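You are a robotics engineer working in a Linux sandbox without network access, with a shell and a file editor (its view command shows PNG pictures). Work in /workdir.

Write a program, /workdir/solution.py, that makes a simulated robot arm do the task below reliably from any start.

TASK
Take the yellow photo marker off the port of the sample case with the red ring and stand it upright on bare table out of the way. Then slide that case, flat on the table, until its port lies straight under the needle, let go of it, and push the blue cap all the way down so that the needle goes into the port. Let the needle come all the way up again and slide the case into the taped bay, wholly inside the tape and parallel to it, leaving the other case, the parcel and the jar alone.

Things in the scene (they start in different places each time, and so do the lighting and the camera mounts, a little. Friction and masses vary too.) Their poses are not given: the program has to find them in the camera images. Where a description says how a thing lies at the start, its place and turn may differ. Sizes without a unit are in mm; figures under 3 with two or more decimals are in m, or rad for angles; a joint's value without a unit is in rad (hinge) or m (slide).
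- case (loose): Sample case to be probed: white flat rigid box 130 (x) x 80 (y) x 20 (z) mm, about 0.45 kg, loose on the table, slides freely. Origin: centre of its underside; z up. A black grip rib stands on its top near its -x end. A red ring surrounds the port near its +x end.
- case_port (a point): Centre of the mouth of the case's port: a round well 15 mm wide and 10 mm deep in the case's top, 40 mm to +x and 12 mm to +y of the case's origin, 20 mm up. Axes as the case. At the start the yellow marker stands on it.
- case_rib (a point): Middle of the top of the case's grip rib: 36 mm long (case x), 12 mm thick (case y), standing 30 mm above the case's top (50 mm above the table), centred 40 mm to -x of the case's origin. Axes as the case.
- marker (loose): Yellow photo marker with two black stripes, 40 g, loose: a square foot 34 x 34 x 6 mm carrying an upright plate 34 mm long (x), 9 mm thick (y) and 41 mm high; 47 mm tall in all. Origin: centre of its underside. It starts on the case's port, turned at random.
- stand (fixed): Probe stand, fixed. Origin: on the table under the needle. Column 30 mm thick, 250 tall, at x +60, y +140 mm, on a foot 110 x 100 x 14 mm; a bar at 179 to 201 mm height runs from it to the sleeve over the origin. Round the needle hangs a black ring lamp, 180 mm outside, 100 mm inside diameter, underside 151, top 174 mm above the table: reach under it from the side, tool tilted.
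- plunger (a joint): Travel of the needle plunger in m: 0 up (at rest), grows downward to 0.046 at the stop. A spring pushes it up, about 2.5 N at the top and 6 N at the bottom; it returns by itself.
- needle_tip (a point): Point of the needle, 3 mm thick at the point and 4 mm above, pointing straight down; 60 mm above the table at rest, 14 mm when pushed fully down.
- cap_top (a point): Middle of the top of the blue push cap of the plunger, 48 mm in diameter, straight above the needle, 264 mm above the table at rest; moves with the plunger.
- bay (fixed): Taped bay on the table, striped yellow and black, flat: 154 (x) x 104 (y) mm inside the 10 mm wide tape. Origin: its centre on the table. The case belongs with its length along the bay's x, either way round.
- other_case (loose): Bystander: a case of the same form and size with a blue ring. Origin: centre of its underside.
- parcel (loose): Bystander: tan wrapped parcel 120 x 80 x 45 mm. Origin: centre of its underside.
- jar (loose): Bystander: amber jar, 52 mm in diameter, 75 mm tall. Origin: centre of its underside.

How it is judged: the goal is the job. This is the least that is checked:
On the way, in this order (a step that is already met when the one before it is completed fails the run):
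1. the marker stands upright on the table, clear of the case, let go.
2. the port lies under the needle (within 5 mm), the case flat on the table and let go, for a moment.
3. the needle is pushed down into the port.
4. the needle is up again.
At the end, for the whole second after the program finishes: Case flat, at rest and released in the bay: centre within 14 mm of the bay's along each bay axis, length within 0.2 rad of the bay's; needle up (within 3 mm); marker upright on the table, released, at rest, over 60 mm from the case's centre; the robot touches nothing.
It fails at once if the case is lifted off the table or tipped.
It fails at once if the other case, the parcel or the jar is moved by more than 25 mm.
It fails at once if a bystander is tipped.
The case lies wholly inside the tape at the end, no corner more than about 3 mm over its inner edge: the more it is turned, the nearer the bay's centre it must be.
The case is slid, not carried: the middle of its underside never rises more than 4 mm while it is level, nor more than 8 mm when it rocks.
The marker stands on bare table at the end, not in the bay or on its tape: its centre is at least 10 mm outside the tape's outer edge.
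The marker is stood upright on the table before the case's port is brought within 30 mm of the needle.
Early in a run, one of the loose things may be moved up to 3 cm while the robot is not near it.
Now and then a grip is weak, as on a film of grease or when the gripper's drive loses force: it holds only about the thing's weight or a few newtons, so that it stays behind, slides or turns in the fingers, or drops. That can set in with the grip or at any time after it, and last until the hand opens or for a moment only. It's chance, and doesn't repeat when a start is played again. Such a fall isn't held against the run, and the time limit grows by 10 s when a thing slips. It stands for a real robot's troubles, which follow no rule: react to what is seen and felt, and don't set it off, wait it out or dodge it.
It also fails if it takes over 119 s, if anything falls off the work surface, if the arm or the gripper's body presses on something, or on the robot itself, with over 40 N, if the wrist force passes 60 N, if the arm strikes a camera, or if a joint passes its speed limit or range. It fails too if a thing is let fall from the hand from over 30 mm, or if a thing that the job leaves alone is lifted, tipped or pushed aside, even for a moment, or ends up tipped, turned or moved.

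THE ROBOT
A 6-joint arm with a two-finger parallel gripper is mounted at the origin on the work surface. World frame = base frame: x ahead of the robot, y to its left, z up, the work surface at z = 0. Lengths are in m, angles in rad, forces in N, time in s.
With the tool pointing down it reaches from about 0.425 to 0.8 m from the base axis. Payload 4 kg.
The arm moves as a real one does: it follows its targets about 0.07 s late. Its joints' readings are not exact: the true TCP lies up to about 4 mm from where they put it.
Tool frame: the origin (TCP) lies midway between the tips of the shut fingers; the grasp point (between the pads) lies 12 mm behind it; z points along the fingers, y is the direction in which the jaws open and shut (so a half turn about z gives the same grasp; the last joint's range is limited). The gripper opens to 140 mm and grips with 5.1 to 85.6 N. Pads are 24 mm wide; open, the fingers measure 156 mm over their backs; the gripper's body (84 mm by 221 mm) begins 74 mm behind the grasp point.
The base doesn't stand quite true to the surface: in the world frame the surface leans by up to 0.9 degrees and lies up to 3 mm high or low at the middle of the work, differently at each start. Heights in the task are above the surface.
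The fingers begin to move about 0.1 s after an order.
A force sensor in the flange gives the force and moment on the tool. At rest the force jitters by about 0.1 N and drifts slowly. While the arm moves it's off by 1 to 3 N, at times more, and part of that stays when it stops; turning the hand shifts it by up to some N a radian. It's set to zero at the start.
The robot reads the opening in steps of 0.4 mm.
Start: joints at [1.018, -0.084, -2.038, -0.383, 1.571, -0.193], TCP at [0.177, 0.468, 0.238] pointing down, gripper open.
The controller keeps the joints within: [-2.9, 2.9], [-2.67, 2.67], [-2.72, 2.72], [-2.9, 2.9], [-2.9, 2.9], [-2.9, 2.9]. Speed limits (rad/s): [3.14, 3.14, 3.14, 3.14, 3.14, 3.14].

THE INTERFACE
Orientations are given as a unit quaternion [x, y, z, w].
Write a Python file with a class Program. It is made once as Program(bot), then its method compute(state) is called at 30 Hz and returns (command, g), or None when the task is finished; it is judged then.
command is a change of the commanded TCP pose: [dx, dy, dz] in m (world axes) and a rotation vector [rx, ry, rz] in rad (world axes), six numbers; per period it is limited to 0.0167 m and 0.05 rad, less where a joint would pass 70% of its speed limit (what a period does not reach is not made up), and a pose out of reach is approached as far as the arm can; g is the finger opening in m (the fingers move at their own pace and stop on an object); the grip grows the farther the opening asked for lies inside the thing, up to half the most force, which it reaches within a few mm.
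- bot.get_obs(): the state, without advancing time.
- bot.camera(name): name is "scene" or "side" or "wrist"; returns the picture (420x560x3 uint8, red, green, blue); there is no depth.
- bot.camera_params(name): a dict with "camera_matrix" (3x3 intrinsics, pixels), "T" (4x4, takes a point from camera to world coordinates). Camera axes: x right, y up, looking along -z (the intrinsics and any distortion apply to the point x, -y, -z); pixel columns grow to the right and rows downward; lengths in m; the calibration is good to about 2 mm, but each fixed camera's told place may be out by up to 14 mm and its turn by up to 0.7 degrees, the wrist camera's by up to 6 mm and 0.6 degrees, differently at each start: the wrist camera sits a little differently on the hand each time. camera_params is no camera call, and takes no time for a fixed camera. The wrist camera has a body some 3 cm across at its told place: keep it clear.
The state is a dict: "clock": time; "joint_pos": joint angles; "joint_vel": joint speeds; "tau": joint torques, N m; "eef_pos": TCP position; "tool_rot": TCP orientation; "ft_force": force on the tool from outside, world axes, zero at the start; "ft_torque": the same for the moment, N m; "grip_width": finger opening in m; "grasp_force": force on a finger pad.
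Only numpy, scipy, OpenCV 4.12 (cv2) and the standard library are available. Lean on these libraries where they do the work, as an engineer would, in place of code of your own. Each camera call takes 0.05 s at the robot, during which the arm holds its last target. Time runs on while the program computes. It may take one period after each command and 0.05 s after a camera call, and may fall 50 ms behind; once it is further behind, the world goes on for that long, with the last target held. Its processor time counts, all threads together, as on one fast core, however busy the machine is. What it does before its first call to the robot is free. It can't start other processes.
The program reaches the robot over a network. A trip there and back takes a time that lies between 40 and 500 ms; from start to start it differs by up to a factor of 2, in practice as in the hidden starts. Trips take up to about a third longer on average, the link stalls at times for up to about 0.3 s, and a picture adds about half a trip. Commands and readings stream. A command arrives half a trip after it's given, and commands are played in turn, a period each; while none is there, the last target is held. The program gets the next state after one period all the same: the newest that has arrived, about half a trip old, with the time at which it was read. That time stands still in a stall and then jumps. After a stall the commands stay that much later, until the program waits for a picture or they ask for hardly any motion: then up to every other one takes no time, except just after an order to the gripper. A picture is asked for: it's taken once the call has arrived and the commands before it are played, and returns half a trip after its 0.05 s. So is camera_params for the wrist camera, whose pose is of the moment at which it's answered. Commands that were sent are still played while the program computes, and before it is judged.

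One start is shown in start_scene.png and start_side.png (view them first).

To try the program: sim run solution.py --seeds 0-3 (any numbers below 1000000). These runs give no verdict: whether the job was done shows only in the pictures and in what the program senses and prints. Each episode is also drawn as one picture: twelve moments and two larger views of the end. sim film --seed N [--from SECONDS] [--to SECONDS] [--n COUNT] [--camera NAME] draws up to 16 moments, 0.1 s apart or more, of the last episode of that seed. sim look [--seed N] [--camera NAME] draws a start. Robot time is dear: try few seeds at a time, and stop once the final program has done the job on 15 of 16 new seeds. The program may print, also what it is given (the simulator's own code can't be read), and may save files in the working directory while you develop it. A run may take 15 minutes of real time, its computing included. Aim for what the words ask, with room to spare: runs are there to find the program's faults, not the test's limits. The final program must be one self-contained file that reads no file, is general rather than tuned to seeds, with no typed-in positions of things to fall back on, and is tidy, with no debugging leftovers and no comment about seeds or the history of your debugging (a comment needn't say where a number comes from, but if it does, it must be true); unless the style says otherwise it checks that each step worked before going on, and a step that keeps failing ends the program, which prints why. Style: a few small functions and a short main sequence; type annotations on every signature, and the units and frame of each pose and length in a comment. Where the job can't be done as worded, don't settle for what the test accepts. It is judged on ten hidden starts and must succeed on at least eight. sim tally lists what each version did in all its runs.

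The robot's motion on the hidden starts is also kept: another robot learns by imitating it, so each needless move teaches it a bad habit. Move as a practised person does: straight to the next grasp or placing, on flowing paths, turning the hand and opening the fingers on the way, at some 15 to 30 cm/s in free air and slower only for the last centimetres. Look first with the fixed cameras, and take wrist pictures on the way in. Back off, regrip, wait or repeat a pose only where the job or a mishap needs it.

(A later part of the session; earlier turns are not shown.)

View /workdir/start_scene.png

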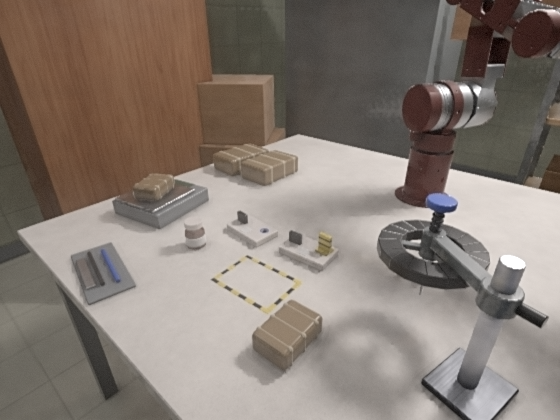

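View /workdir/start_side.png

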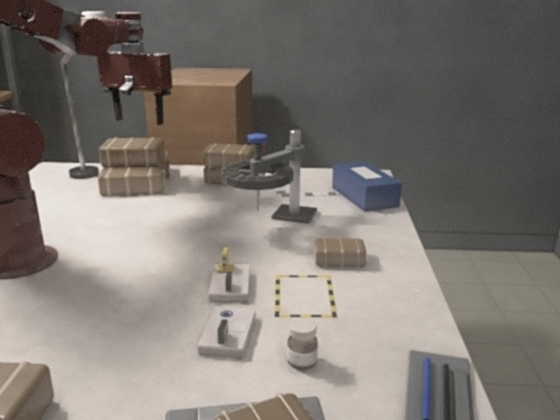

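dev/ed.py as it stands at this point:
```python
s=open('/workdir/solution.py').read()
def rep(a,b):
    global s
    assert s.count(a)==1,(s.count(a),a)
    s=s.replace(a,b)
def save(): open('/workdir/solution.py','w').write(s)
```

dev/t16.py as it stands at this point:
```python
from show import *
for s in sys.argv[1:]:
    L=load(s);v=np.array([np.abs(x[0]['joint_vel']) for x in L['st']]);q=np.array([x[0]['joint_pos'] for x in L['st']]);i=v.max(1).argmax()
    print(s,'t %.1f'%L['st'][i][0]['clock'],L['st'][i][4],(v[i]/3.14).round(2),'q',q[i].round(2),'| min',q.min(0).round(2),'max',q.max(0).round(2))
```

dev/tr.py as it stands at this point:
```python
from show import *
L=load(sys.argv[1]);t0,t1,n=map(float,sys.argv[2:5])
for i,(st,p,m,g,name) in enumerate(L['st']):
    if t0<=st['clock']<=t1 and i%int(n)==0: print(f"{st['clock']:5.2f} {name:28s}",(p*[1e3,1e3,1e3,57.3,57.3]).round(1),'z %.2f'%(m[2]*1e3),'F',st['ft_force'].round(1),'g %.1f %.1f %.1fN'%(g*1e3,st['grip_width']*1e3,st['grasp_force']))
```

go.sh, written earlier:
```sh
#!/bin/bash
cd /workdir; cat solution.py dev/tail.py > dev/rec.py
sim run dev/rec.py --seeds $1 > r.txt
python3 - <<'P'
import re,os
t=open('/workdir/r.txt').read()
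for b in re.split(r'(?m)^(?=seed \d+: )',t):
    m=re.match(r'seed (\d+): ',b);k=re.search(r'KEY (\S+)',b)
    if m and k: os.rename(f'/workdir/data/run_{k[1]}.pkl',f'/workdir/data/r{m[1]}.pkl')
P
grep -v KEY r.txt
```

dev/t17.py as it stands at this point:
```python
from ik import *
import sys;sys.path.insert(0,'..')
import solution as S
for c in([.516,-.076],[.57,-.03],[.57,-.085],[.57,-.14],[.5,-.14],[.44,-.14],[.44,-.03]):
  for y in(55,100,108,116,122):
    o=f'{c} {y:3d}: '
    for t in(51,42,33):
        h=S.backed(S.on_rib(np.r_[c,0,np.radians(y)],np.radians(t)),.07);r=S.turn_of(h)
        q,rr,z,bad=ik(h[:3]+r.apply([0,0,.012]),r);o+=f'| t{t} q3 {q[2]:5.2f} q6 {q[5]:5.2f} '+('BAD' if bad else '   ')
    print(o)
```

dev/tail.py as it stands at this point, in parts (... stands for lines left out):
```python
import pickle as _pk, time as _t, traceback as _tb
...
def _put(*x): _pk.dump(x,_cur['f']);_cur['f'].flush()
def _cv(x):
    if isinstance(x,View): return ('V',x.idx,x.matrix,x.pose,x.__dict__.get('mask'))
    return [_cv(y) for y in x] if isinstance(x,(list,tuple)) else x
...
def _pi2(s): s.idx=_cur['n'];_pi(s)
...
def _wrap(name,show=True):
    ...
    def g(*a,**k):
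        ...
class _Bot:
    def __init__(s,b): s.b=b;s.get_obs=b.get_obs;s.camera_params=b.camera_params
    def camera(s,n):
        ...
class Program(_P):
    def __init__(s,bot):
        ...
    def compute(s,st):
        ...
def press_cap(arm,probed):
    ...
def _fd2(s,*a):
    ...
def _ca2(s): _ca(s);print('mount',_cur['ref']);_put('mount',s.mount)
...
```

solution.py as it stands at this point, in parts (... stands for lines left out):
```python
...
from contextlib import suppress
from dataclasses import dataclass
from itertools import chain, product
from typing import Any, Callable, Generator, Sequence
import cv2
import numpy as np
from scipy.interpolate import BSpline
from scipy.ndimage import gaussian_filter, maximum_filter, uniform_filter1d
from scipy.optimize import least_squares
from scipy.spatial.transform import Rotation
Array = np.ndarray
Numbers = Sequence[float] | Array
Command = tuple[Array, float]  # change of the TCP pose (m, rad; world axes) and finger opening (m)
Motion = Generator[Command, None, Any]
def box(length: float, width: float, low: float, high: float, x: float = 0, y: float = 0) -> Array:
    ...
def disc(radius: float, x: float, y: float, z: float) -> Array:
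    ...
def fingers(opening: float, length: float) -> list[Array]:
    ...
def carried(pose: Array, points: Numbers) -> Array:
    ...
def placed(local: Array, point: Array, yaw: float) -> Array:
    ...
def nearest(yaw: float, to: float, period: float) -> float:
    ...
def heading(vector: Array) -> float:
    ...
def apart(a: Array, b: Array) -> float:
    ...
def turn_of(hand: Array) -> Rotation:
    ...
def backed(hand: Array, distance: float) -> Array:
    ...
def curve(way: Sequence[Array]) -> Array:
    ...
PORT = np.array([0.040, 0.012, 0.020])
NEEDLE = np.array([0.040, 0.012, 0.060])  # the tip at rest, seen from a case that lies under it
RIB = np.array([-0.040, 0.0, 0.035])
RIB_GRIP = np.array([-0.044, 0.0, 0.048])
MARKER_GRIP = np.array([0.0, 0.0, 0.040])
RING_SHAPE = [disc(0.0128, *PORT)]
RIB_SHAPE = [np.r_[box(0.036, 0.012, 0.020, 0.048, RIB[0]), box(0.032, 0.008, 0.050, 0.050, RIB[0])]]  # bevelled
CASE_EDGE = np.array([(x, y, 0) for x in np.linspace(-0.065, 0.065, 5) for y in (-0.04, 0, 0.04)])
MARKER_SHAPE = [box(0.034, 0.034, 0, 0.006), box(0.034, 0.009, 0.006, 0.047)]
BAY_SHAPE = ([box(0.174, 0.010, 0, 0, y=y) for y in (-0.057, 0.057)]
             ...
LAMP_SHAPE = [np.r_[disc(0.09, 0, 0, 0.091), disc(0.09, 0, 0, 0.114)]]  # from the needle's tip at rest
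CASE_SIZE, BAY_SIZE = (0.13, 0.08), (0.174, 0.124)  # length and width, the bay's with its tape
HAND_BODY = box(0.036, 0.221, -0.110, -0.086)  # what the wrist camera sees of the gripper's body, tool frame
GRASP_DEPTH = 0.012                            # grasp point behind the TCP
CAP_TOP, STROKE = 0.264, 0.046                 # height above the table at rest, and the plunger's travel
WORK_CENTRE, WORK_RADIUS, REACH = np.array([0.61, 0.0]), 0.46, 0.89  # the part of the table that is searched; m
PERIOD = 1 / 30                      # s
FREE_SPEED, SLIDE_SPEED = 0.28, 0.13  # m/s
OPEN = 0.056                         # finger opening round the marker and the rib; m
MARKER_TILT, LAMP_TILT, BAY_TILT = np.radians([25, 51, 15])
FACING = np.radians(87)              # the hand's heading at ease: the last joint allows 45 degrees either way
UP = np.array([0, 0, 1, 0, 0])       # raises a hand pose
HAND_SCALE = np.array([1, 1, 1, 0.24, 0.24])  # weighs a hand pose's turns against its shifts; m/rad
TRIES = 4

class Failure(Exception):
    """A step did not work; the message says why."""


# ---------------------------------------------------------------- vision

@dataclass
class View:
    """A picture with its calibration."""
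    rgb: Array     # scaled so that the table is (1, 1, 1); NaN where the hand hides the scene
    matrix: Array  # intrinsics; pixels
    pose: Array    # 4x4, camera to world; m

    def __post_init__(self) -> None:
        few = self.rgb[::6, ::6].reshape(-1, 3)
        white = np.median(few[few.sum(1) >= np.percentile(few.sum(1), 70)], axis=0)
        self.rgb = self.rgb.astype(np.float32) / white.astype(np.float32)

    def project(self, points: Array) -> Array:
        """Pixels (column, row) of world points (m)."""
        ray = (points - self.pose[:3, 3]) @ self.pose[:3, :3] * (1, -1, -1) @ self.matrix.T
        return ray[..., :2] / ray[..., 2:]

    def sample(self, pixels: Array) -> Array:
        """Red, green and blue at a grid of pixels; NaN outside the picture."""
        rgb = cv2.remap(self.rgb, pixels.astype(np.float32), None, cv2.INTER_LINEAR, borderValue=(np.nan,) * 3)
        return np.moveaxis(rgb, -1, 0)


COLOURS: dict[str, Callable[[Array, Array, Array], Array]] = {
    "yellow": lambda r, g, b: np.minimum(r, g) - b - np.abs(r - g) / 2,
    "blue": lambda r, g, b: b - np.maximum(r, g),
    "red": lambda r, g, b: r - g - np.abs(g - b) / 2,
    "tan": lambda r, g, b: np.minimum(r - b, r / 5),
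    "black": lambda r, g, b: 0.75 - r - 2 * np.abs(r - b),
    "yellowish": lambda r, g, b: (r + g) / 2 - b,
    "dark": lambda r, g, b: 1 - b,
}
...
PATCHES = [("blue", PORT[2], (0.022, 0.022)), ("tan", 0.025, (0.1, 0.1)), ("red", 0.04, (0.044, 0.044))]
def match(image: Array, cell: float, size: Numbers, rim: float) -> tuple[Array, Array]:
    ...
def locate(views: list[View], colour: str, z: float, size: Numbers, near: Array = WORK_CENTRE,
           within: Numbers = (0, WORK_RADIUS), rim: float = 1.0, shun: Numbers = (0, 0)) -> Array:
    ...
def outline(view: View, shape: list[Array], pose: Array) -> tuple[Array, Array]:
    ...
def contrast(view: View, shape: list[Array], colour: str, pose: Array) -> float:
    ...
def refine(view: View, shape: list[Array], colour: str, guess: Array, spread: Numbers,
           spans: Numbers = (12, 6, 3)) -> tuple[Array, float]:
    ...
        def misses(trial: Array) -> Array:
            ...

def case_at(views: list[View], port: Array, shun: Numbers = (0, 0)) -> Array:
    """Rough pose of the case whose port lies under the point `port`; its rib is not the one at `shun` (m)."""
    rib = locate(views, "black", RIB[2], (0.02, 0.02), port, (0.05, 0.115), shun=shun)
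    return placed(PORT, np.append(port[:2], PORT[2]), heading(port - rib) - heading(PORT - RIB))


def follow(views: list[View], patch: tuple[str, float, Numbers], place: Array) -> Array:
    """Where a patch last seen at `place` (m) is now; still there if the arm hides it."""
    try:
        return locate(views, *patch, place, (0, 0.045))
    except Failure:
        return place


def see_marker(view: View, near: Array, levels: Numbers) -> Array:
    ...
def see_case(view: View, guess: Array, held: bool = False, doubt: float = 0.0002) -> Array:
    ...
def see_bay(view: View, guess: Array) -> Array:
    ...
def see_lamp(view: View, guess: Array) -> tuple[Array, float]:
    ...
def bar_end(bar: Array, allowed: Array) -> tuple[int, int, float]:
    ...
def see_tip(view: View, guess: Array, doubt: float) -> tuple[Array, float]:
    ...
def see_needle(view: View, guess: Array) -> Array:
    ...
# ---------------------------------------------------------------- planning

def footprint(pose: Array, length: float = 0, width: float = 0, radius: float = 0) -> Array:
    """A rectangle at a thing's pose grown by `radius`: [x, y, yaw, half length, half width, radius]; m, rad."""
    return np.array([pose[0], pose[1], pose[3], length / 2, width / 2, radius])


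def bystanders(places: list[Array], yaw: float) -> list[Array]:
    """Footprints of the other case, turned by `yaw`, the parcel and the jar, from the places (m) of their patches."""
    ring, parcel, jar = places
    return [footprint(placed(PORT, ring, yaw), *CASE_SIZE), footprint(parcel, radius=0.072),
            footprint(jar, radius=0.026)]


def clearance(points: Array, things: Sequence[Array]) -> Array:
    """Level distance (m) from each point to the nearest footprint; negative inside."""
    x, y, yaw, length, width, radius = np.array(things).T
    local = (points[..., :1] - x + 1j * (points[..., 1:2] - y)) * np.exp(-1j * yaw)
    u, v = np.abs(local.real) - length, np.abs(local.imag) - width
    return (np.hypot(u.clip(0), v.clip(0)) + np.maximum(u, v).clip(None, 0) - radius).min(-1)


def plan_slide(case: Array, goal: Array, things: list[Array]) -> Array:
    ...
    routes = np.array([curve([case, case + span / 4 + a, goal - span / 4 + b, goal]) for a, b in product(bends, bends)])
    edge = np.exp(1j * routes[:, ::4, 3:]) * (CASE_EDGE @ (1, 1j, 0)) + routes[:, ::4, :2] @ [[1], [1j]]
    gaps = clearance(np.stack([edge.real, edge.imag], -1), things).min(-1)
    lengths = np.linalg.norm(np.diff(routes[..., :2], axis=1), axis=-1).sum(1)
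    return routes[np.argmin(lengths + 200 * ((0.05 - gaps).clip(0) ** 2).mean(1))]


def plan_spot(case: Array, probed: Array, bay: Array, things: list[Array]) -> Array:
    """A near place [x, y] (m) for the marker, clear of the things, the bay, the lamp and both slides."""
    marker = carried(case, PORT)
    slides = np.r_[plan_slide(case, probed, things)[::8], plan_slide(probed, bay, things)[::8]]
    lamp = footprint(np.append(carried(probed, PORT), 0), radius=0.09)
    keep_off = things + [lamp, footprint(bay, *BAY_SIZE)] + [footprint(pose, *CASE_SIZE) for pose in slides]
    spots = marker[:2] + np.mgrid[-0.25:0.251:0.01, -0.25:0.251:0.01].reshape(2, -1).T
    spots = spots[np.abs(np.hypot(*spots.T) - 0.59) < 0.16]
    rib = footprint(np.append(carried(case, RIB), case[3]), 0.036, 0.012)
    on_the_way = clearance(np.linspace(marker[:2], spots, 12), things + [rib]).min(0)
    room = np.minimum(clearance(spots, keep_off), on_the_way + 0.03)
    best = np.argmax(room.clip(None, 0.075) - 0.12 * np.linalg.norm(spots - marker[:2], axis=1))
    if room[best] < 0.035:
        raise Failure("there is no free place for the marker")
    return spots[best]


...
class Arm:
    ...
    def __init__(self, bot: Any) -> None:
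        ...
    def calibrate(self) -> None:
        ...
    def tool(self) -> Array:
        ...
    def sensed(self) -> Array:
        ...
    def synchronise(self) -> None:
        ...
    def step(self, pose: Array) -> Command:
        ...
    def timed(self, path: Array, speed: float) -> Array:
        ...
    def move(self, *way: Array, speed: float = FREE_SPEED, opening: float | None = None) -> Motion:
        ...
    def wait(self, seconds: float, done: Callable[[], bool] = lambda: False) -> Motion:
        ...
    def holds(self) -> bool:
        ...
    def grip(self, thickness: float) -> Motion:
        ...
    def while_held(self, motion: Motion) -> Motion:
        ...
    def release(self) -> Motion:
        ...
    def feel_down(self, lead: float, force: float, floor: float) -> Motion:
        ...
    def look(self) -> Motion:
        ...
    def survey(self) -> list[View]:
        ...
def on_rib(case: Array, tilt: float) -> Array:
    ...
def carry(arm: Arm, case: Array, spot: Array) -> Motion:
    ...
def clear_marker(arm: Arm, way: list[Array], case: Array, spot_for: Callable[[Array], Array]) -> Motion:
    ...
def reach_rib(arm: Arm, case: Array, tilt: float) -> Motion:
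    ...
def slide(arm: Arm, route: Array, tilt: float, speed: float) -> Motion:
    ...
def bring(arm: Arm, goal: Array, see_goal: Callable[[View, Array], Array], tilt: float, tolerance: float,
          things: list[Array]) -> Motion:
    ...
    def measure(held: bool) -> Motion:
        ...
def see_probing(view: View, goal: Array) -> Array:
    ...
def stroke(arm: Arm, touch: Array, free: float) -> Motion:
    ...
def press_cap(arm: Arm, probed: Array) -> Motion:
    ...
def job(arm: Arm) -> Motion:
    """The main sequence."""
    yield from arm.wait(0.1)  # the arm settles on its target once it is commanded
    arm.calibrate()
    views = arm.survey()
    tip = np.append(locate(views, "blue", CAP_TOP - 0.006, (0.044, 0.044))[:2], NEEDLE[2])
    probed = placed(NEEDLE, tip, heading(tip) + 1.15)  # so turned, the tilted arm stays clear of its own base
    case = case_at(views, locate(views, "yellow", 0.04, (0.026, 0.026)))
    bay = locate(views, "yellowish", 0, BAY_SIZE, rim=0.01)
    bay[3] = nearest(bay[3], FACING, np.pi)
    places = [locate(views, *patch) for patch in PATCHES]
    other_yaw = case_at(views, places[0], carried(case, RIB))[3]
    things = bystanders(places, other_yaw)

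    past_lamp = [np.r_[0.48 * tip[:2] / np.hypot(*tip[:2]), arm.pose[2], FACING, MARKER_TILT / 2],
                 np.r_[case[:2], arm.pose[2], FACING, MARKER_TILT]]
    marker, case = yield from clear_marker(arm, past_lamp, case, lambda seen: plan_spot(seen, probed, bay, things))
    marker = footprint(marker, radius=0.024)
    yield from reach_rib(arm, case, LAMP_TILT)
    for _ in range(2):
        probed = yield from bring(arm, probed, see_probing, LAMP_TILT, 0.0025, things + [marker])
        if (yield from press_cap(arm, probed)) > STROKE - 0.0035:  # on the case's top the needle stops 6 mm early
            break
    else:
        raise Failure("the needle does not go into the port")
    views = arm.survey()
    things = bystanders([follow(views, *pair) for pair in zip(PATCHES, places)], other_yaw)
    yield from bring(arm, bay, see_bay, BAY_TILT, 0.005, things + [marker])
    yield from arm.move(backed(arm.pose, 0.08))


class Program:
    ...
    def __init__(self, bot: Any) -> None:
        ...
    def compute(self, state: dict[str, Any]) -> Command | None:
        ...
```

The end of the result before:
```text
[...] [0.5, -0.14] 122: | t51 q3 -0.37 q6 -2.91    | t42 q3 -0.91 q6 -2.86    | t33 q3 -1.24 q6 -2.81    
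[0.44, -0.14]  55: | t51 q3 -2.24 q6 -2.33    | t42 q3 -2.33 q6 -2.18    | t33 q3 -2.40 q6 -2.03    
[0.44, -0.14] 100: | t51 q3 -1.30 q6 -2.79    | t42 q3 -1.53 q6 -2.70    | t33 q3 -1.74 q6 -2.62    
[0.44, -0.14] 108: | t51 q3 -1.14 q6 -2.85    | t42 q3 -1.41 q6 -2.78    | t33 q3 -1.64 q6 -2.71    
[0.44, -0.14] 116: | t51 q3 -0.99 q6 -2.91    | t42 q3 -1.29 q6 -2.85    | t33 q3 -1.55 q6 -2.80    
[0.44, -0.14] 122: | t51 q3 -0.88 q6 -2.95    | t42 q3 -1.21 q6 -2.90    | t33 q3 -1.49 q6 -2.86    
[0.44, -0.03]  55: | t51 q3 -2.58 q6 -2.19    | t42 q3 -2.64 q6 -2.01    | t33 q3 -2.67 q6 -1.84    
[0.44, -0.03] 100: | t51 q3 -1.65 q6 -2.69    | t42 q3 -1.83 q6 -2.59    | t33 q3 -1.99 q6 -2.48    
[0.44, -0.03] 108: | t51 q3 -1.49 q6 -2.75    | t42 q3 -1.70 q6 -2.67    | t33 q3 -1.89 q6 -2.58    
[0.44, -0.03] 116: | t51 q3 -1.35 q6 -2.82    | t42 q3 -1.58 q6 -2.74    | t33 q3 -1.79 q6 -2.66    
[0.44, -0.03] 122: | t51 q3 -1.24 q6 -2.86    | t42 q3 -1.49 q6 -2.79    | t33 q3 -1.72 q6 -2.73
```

```bash
cd /workdir/dev && python3 - <<'E'
import ed
from ed import rep,save
rep('''    yield from reach_rib(arm, case, LAMP_TILT)
''','''    stretch = np.clip(case[3] - heading(case) - 1.85, 0, 0.3)  # a case turned towards the base is gripped more steeply
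    yield from reach_rib(arm, case, LAMP_TILT - stretch)
''')
rep('''    yield from reach_rib(arm, case, LAMP_TILT - stretch)''','''    yield from reach_rib(arm, case, LAMP_TILT - steeper)''')
rep('''    stretch = np.clip(case[3] - heading(case) - 1.85, 0, 0.3)  # a case turned towards the base is gripped more steeply''','''    steeper = np.clip(case[3] - heading(case) - 1.85, 0, 0.3)  # keeps a rib that points outwards within reach; rad''')
save()
E
./go.sh 20 | cut -c1-170; python3 t16.py 20; python3 tr.py 20 13.5 19 5; sed -n '/the steps/,$p' ../solution.py
```

```text
seed 20: ran (35.12 s, 0.43 s of it while the program computed)
  peaks (forces smoothed over 0.04 s; joint_speed as a share of its limit): {'wrist_N': 14.49, 'joint_speed': 0.42}
  printed:
    mount (array([-0.0001,  0.    , -0.0016, -0.0026]), np.float64(0.5972222222222222))
      1.5 bystanders 0.00s [[0.538, -0.331, 1.13], [0.817, 0.08, 0.0], [0.668, -0.334, 0.0]] []
      5.5 see_marker 0.14s [ 0.4908 -0.0471  0.02    1.5688] [0.98, 0.98, 0.98, 0.47, 0.46, 0.45]
      5.5 plan_spot 0.04s [ 0.4108 -0.1271] []
      9.7 felt True z 40.1
     10.6 see_marker 0.14s [ 0.4125 -0.1273 -0.0001  1.5182] [0.98, 0.96, 0.61, 0.27, 0.17, 0.15]
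     12.5 see_case 0.09s [ 0.5172 -0.0787 -0.0041  1.94  ] [1.0, 0.79]
     17.0 see_case 0.04s [ 0.6061  0.115  -0.0056  1.4508] [1.0]
     17.0 see_needle 0.18s [0.6146 0.1738 0.0544] [1.0, 0.85, 0.85]
     18.6 see_case 0.08s [ 0.6211  0.1332 -0.0057  1.4253] [0.96, 0.91]
     18.6 see_needle 0.19s [0.6151 0.1749 0.0543] [0.72, 0.71, 0.64]
     22.8 felt True z 231.2
    PRESS 44.8
     26.5 bystanders 0.00s [[0.536, -0.33, 1.13], [0.82, 0.082, 0.0], [0.668, -0.337, 0.0]] []
     30.6 see_case 0.04s [ 0.6804 -0.1136 -0.0063  1.5612] [0.88]
     30.6 see_bay 0.15s [ 0.6851 -0.1287  0.0003  1.5703] [0.89]
     32.1 see_case 0.08s [ 0.6864 -0.1283 -0.0061  1.5728] [0.94, 0.85]
     32.1 see_bay 0.11s [ 0.6861 -0.1288  0.0014  1.571 ] [1.0]
seed 20 drawn, picture: /workdir/pics/film_47_20.png
1 run
20 t 11.8 reach_rib/move [0.09 0.24 0.42 0.28 0.03 0.15] q [-0.62  0.46 -1.68 -0.12  1.88 -2.58] | min [-0.74 -0.41 -2.36 -0.87  1.57 -2.69] max [ 1.02  0.9  -1.29  0.11  2.46 -0.19]
13.57 bring/grip/wait              [ 533.1 -119.8   43.9  111.2   33.8] z 44.78 F [-2.  -2.1  0.8] g 11.5 33.9 0.0N
13.76 bring/grip/wait              [ 533.1 -119.8   43.9  111.2   33.8] z 44.83 F [-2.  -2.8  1.6] g 11.5 33.9 0.0N
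13.88 bring/grip/wait              [ 533.1 -119.8   43.9  111.2   33.8] z 44.59 F [-1.7 -3.   1.7] g 11.5 20.1 0.0N
14.06 bring/slide                  [ 533.5 -119.9   43.8  111.2   33.8] z 44.26 F [-2.2 -2.7  2.8] g 11.5 12.0 16.9N
14.22 bring/slide                  [ 535.2 -115.3   43.8  110.5   34.3] z 44.26 F [-2.3 -3.2  3.2] g 11.5 12.0 17.7N
14.40 bring/slide                  [ 540.3 -101.5   43.7  108.4   35.5] z 44.25 F [-4.  -2.6  9.2] g 11.5 12.0 17.6N
14.55 bring/slide                  [546.3 -85.   43.8 105.9  37.1] z 44.26 F [-2.9 -4.6  5.7] g 11.5 12.0 17.7N
14.73 bring/slide                  [552.4 -68.5  43.7 103.4  38.6] z 44.20 F [-1.  -4.7  6. ] g 11.5 12.0 17.7N
14.93 bring/slide                  [558.4 -51.9  43.6 100.9  40.1] z 44.05 F [-2.4 -4.6  5.6] g 11.5 12.0 17.7N
15.02 bring/slide                  [564.3 -35.2  43.5  98.4  41.7] z 43.99 F [-2.  -4.6  6.7] g 11.5 12.0 17.7N
15.26 bring/slide                  [570.3 -18.6  43.3  95.9  43.2] z 43.81 F [-1.1 -5.1  5.5] g 11.5 12.0 17.7N
15.42 bring/slide                  [576.2  -1.9  43.2  93.4  44.7] z 43.68 F [-0.7 -4.2  7.2] g 11.5 12.0 17.7N
15.59 bring/slide                  [582.1  14.9  43.1  91.   46.2] z 43.55 F [-2.3 -4.   6.5] g 11.5 12.0 17.7N
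15.76 bring/slide                  [588.   31.7  42.9  88.5  47.7] z 43.41 F [-2.7 -5.1  6.6] g 11.5 12.0 17.7N
15.91 bring/slide                  [593.7  48.2  42.8  86.1  49.2] z 43.31 F [-1.6 -3.5  6.5] g 11.5 12.0 17.7N
16.09 bring/slide                  [598.3  61.4  42.7  84.2  50.4] z 43.19 F [-1.7 -3.4  4.2] g 11.5 12.0 17.7N
16.23 bring/slide                  [600.4  67.4  42.6  83.3  50.9] z 43.09 F [-1.5 -3.4  5. ] g 11.5 12.0 17.7N
16.40 bring/slide                  [600.7  68.3  42.5  83.2  51. ] z 42.97 F [-1.2 -5.2  6.5] g 11.5 12.0 17.7N
16.97 bring/slide                  [601.2  68.8  42.4  83.2  51. ] z 42.89 F [-1.8 -3.8  6.6] g 11.5 12.0 17.7N
17.19 bring/slide                  [603.2  71.6  42.4  82.9  51. ] z 42.89 F [ 0.3 -3.9  5.7] g 11.5 12.0 17.8N
17.35 bring/slide                  [608.   78.3  42.4  82.2  51. ] z 42.86 F [-2.4 -4.7 10.2] g 11.5 12.0 17.7N
17.52 bring/slide                  [612.6  84.6  42.4  81.5  51. ] z 42.87 F [-2.4 -5.2  8.2] g 11.5 12.0 17.7N
17.69 bring/slide                  [613.9  86.4  42.3  81.3  51. ] z 42.83 F [-2.  -4.5  9.5] g 11.5 12.0 17.7N
17.85 bring/release/wait           [613.9  86.4  43.5  81.3  51. ] z 42.80 F [-1.6 -4.9  9.5] g 56.0 12.0 17.7N
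17.97 bring/release/wait           [613.9  86.4  43.5  81.3  51. ] z 42.79 F [-2.3 -4.9 10.8] g 56.0 12.0 17.7N
18.61 press_cap/press_cap/move     [613.9  86.4  43.5  81.3  51. ] z 42.60 F [-1.  -2.6  1.6] g 56.0 55.8 0.0N
18.85 press_cap/press_cap/move     [613.3  82.6  46.8  81.3  51. ] z 43.09 F [-1.3 -2.8  1.8] g 56.0 55.8 0.0N
# ---------------------------------------------------------------- the steps

def on_rib(case: Array, tilt: float) -> Array:
    """Hand pose that grips the rib of a case."""
    return np.r_[carried(case, RIB_GRIP), case[3], tilt]


def carry(arm: Arm, case: Array, spot: Array) -> Motion:
    """Lift the held marker off the case and set it down at `spot` [x, y] (m); gives where it was last held."""
    grasp, down = arm.pose, np.r_[spot, MARKER_GRIP[2] + 0.004, FACING, MARKER_TILT]
    level = np.linspace(grasp, down, 20)
    level[:, 2] = grasp[2] + 0.02
    off_case = level[np.argmax(clearance(level, [footprint(case, *CASE_SIZE)]) > 0.03)]
    lift = [grasp + 0.014 * UP, grasp + 0.032 * UP]  # straight up: a marker that stays behind is not dragged along
    last = yield from arm.while_held(arm.move(*lift, off_case, down + 0.012 * UP, down, speed=0.2))
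    if arm.holds():
        last = yield from arm.while_held(arm.feel_down(0.002, arm.state["ft_force"][2] + 4, down[2] - 0.012))
    return last[:2]


def clear_marker(arm: Arm, way: list[Array], case: Array, spot_for: Callable[[Array], Array]) -> Motion:
    """Stand the marker on the table, coming by the hand poses `way`; gives the marker's and the case's pose."""
    place, levels = carried(case, PORT)[:2], [PORT[2]]
    for attempt in range(TRIES):
        over = np.r_[place - (0, 0.035), PORT[2] + MARKER_GRIP[2], FACING, MARKER_TILT]
        yield from arm.move(*way, backed(over, 0.09), opening=OPEN)
        marker = see_marker((yield from arm.look()), place, levels)
        if attempt == 0:
            case = placed(PORT, marker, case[3])
            spot = spot_for(case)
        elif marker[2] < PORT[2] / 2 and apart(marker, spot) < 0.015:
            return marker, case
        # Either pair of the plate's sides will do: that spares the wrist and keeps the hand's long side off the lamp.
        grasp = np.r_[carried(marker, MARKER_GRIP), nearest(marker[3], heading(marker) + 1.6, np.pi / 2), MARKER_TILT]
        thickness = 0.009 if abs(np.cos(grasp[3] - marker[3])) > 0.5 else 0.034
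        yield from arm.move(backed(grasp, 0.045), grasp, speed=0.22, opening=thickness + 0.022)
        yield from arm.grip(thickness)
        place = yield from carry(arm, case, spot)
        if arm.holds():
            yield from arm.release()
            with suppress(Failure):
                marker = see_marker((yield from arm.look()), spot, [0])
                if apart(marker, spot) < 0.015:
                    return marker, case
        else:
            arm.opening += 0.006  # no wider until the hand is up: the marker may stand beside a finger
        levels, way = [0, PORT[2]], [backed(arm.pose, 0.05)]
    raise Failure("the marker keeps slipping from the fingers")


def reach_rib(arm: Arm, case: Array, tilt: float) -> Motion:
    """Put the open fingers astride the rib of the case at about that pose; gives the pose seen on the way in."""
    case = case * (1, 1, 0, 1)  # at the table's nominal height until the picture tells better
    over = backed(on_rib(case, tilt), 0.07)
    clear = backed(arm.pose, 0.06 / np.cos(arm.pose[4]))
    yield from arm.move(clear, np.r_[over[:2], max(over[2], clear[2]), over[3:]], over)
    case = see_case((yield from arm.look()), case, doubt=0.005)
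    yield from arm.move(backed(on_rib(case, tilt), 0.035), on_rib(case, tilt), speed=0.2, opening=0.034)
    return case


def slide(arm: Arm, route: Array, tilt: float, speed: float) -> Motion:
    """Slide the held case along its poses `route` at `speed` (m/s), easing the hand to `tilt`.

    Stops if the rib leaves the fingers. Gives the case's pose as reckoned from the hand's."""
    start = arm.sensed()
    grip = np.append(carried(np.array([0, 0, 0, -route[0, 3]]), start[:3] - route[0, :3])[:2], RIB_GRIP[2])
    twist, tilts = start[3] - route[0, 3], np.linspace(arm.pose[4], tilt, len(route))
    for pose in arm.timed(np.array([np.r_[carried(c, grip), c[3] + twist, t] for c, t in zip(route, tilts)]), speed):
        if not arm.holds():
            break
        # The table leans a little: aiming just below the height read keeps the case lightly pressed onto it.
        pose[2] = np.clip(arm.sensed()[2] - 0.0005, start[2] - 0.007, start[2] + 0.007)
        yield arm.step(pose)
    hand = arm.pose if arm.holds() else arm.sensed()
    return placed(grip, hand, hand[3] - twist)


def bring(arm: Arm, goal: Array, see_goal: Callable[[View, Array], Array], tilt: float, tolerance: float,
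          things: list[Array]) -> Motion:
    """Slide the case, its rib between the open fingers, to within `tolerance` (m) of `goal` and let go.

    `see_goal` corrects the goal pose from a wrist picture. Gives the corrected goal."""
    def measure(held: bool) -> Motion:
        """Correct the poses from a wrist picture; says whether the rib is still in place between the fingers."""
        nonlocal case, goal
        view = yield from arm.look()
        case = see_case(view, case, held)
        if apart(carried(case, RIB_GRIP), arm.pose) > 0.008:
            return False
        goal = see_goal(view, np.r_[goal[:2], case[2], goal[3]])
        return True

    for _ in range(TRIES):
        yield from arm.grip(0.012)
        case, in_place = placed(RIB_GRIP, arm.sensed(), arm.pose[3]), True
        if apart(case, goal) > 0.04:
            route = plan_slide(case, goal, things)
            case = yield from slide(arm, route[np.hypot(*(route - goal)[:, :2].T) > 0.014], tilt, SLIDE_SPEED)
            in_place = arm.holds() and (yield from measure(held=True))
        if in_place:
            case = yield from slide(arm, curve([case, goal]), tilt, SLIDE_SPEED / 2.5)
            in_place = arm.holds()
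        yield arm.step(arm.pose + 0.0012 * UP)  # stop pressing down, or the opening fingers may drag the case
        yield from arm.release()
        if not (in_place and (yield from measure(held=False))):
            yield from reach_rib(arm, case, arm.pose[4])
        elif apart(carried(case, PORT), carried(goal, PORT)) > tolerance or abs(case[3] - goal[3]) > 0.06:
            yield from arm.move(on_rib(case, arm.pose[4]))
        else:
            return goal
    raise Failure("the case does not get to its place")


def see_probing(view: View, goal: Array) -> Array:
    """Pose of the case with its port under the needle, corrected from a picture."""
    return placed(NEEDLE, see_needle(view, carried(goal, NEEDLE)), goal[3])


def stroke(arm: Arm, touch: Array, free: float) -> Motion:
    """Push the cap from the hand pose `touch` to its stop and let it up; `free` is the idle upward force (N)."""
    yield from arm.move(touch - (STROKE - 0.003) * UP, speed=0.07)
    stopped = yield from arm.feel_down(0.002, free + 10, touch[2] - STROKE - 0.012)
    yield from arm.move(touch + 0.008 * UP, speed=0.12)
    if not stopped:
        raise Failure("the cap's stop was not felt")


def press_cap(arm: Arm, probed: Array) -> Motion:
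    """Go round the lamp, push the cap over the case at that pose and come back; gives the plunger's travel (m)."""
    home, free = arm.pose, arm.state["ft_force"][2]
    corner = GRASP_DEPTH * np.cos(home[4]) + 0.012 * np.sin(home[4])  # lowest edge of the fingers below the grasp point
    touch, out = np.r_[carried(probed, (*NEEDLE[:2], CAP_TOP + corner)), home[3:]], backed(home, 0.08)
    way = [out, np.r_[out[:2], touch[2:]] + 0.03 * UP, touch + 0.03 * UP]
    yield from arm.move(*way, touch + 0.008 * UP, opening=0.0)
    readings = []
    for command in chain(stroke(arm, touch, free), arm.move(*way[::-1], home, opening=0.04)):
        readings.append((arm.sensed()[2], arm.holds()))
        yield command
    heights, pressed = np.array(readings).T
    on_cap = np.flatnonzero(pressed * (heights > CAP_TOP - STROKE))
    if not on_cap.size or heights[on_cap[-1] + 1] < heights[on_cap[0]] - 0.002:
        raise Failure("the cap has not followed the fingers up again")
    return np.ptp(np.append(heights[on_cap], touch[2]))


def job(arm: Arm) -> Motion:
    """The main sequence."""
    yield from arm.wait(0.1)  # the arm settles on its target once it is commanded
    arm.calibrate()
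    views = arm.survey()
    tip = np.append(locate(views, "blue", CAP_TOP - 0.006, (0.044, 0.044))[:2], NEEDLE[2])
    probed = placed(NEEDLE, tip, heading(tip) + 1.15)  # so turned, the tilted arm stays clear of its own base
    case = case_at(views, locate(views, "yellow", 0.04, (0.026, 0.026)))
    bay = locate(views, "yellowish", 0, BAY_SIZE, rim=0.01)
    bay[3] = nearest(bay[3], FACING, np.pi)
    places = [locate(views, *patch) for patch in PATCHES]
    other_yaw = case_at(views, places[0], carried(case, RIB))[3]
    things = bystanders(places, other_yaw)

    past_lamp = [np.r_[0.48 * tip[:2] / np.hypot(*tip[:2]), arm.pose[2], FACING, MARKER_TILT / 2],
                 np.r_[case[:2], arm.pose[2], FACING, MARKER_TILT]]
    marker, case = yield from clear_marker(arm, past_lamp, case, lambda seen: plan_spot(seen, probed, bay, things))
    marker = footprint(marker, radius=0.024)
    steeper = np.clip(case[3] - heading(case) - 1.85, 0, 0.3)  # keeps a rib that points outwards within reach; rad
    yield from reach_rib(arm, case, LAMP_TILT - steeper)
    for _ in range(2):
        probed = yield from bring(arm, probed, see_probing, LAMP_TILT, 0.0025, things + [marker])
        if (yield from press_cap(arm, probed)) > STROKE - 0.0035:  # on the case's top the needle stops 6 mm early
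            break
    else:
        raise Failure("the needle does not go into the port")
    views = arm.survey()
    things = bystanders([follow(views, *pair) for pair in zip(PATCHES, places)], other_yaw)
    yield from bring(arm, bay, see_bay, BAY_TILT, 0.005, things + [marker])
    yield from arm.move(backed(arm.pose, 0.08))


class Program:
    """Plays the main sequence, one command a period."""

    def __init__(self, bot: Any) -> None:
        cv2.setNumThreads(1)
        self.arm = Arm(bot)
        self.commands = job(self.arm)

    def compute(self, state: dict[str, Any]) -> Command | None:
        self.arm.state = state
        try:
            return next(self.commands, None)
        except Failure as failure:
            print(f"Stopped: {failure}.")
            return None
```

```bash
cd /workdir/dev && python3 - <<'E'
import ed
from ed import rep,save
rep('''def follow(views''','''@dataclass
class Scene:
    """Rough poses from the fixed cameras; m and rad."""
    case: Array
    probed: Array        # the case with its port under the needle
    bay: Array
    places: list[Array]  # of the bystanders' patches
    other_yaw: float     # of the other case


def see_scene(views: list[View]) -> Scene:
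    """Find everything in the fixed cameras' pictures, the marker still standing on the port."""
    tip = np.append(locate(views, "blue", CAP_TOP - 0.006, (0.044, 0.044))[:2], NEEDLE[2])
    probed = placed(NEEDLE, tip, heading(tip) + 1.15)  # so turned, the tilted arm stays clear of its own base
    case = case_at(views, locate(views, "yellow", 0.04, (0.026, 0.026)))
    bay = locate(views, "yellowish", 0, BAY_SIZE, rim=0.01)
    bay[3] = nearest(bay[3], FACING, np.pi)
    places = [locate(views, *patch) for patch in PATCHES]
    return Scene(case, probed, bay, places, case_at(views, places[0], carried(case, RIB))[3])


def follow(views''')
a=ed.s.index('def bystanders(');b=ed.s.index('def clearance(')
ed.s=ed.s[:a]+'''def bystanders(scene: Scene) -> list[Array]:
    """Footprints of the other case, the parcel and the jar."""
    ring, parcel, jar = scene.places
    other = placed(PORT, ring, scene.other_yaw)
    return [footprint(other, *CASE_SIZE), footprint(parcel, radius=0.072), footprint(jar, radius=0.026)]


'''+ed.s[b:]
rep('''def plan_spot(case: Array, probed: Array, bay: Array, things: list[Array]) -> Array:
    """A near place [x, y] (m) for the marker, clear of the things, the bay, the lamp and both slides."""
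    marker = carried(case, PORT)
''','''def plan_spot(scene: Scene) -> Array:
    """A near place [x, y] (m) for the marker, clear of the bystanders, the bay, the lamp and both slides."""
    case, probed, bay, things = scene.case, scene.probed, scene.bay, bystanders(scene)
    marker = carried(case, PORT)
''')
rep('''def clear_marker(arm: Arm, way: list[Array], case: Array, spot_for: Callable[[Array], Array]) -> Motion:
    """Stand the marker on the table, coming by the hand poses `way`; gives the marker's and the case's pose."""
    place, levels = carried(case, PORT)[:2], [PORT[2]]
''','''def clear_marker(arm: Arm, scene: Scene) -> Motion:
    """Go past the lamp and stand the marker on the table; corrects the case's pose and gives the marker's."""
    place, levels, needle = carried(scene.case, PORT)[:2], [PORT[2]], carried(scene.probed, PORT)[:2]
    way = [np.r_[0.48 * needle / np.hypot(*needle), arm.pose[2], FACING, MARKER_TILT / 2],
           np.r_[scene.case[:2], arm.pose[2], FACING, MARKER_TILT]]
''')
rep('''            case = placed(PORT, marker, case[3])
            spot = spot_for(case)
''','''            scene.case = placed(PORT, marker, scene.case[3])
            spot = plan_spot(scene)
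''')
assert ed.s.count('return marker, case')==2
ed.s=ed.s.replace('return marker, case','return marker')
rep('carry(arm, case, spot)','carry(arm, scene.case, spot)')
a=ed.s.index('def job(');b=ed.s.index('class Program')
ed.s=ed.s[:a]+'''def probe(arm: Arm, case: Array, probed: Array, things: list[Array]) -> Motion:
    """Slide the case past the footprints in `things` to about the pose `probed` and push the needle into its port."""
    steeper = np.clip(case[3] - heading(case) - 1.85, 0, 0.3)  # keeps a rib that points outwards within reach; rad
    yield from reach_rib(arm, case, LAMP_TILT - steeper)
    for _ in range(2):
        probed = yield from bring(arm, probed, see_probing, LAMP_TILT, 0.0025, things)
        if (yield from press_cap(arm, probed)) > STROKE - 0.0035:  # on the case's top the needle stops 6 mm early
            return
    raise Failure("the needle does not go into the port")


def job(arm: Arm) -> Motion:
    """The main sequence."""
    yield from arm.wait(0.1)  # the arm settles on its target once it is commanded
    arm.calibrate()
    scene = see_scene(arm.survey())
    marker = footprint((yield from clear_marker(arm, scene)), radius=0.024)
    yield from probe(arm, scene.case, scene.probed, bystanders(scene) + [marker])
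    views = arm.survey()  # a bystander may have been moved since the start
    scene.places = [follow(views, patch, place) for patch, place in zip(PATCHES, scene.places)]
    yield from bring(arm, scene.bay, see_bay, BAY_TILT, 0.005, bystanders(scene) + [marker])
    yield from arm.move(backed(arm.pose, 0.08))


'''+ed.s[b:]
rep('''    def __init__(self, bot: Any) -> None:
        cv2.setNumThreads(1)''','''    def __init__(self, bot: Any) -> None:
        cv2.setNumThreads(1)''')
rep('''    def compute(self, state: dict[str, Any]) -> Command | None:
''','''    def compute(self, state: dict[str, Any]) -> Command | None:
        """The next command, or None once the job is done or has failed."""
''')
save()
E
sed -i "s/^def _cv(x):/def _cv(x):\n    if isinstance(x,Scene): return None/" tail.py
awk 'length>120{print FILENAME": "FNR": "length}' ../solution.py; cd .. && python3 -c "import solution" && md5sum solution.py && sim run solution.py --seeds 100-103
```

```text
76a1c48f0393c66c0d40982a35594a6b  solution.py
seed 100: ran (36.18 s, 0.42 s of it while the program computed)
  peaks (forces smoothed over 0.04 s; joint_speed as a share of its limit): {'wrist_N': 21.48, 'joint_speed': 0.52}
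seed 101: ran (38.42 s, 0.52 s of it while the program computed)
  peaks (forces smoothed over 0.04 s; joint_speed as a share of its limit): {'wrist_N': 13.68, 'joint_speed': 0.47}
seed 102: ran (36.93 s, 0.46 s of it while the program computed)
  peaks (forces smoothed over 0.04 s; joint_speed as a share of its limit): {'wrist_N': 17.86, 'joint_speed': 0.42}
seed 103: ran (35.64 s, 0.54 s of it while the program computed)
  peaks (forces smoothed over 0.04 s; joint_speed as a share of its limit): {'wrist_N': 17.29, 'joint_speed': 0.4}
seed 100 drawn, picture: /workdir/pics/film_51_100.png
seed 101 drawn, picture: /workdir/pics/film_51_101.png
seed 102 drawn, picture: /workdir/pics/film_51_102.png
seed 103 drawn, picture: /workdir/pics/film_51_103.png
4 run
```

View /workdir/pics/film_51_100.png

View /workdir/pics/film_51_101.png

View /workdir/pics/film_51_102.png

View /workdir/pics/film_51_103.png

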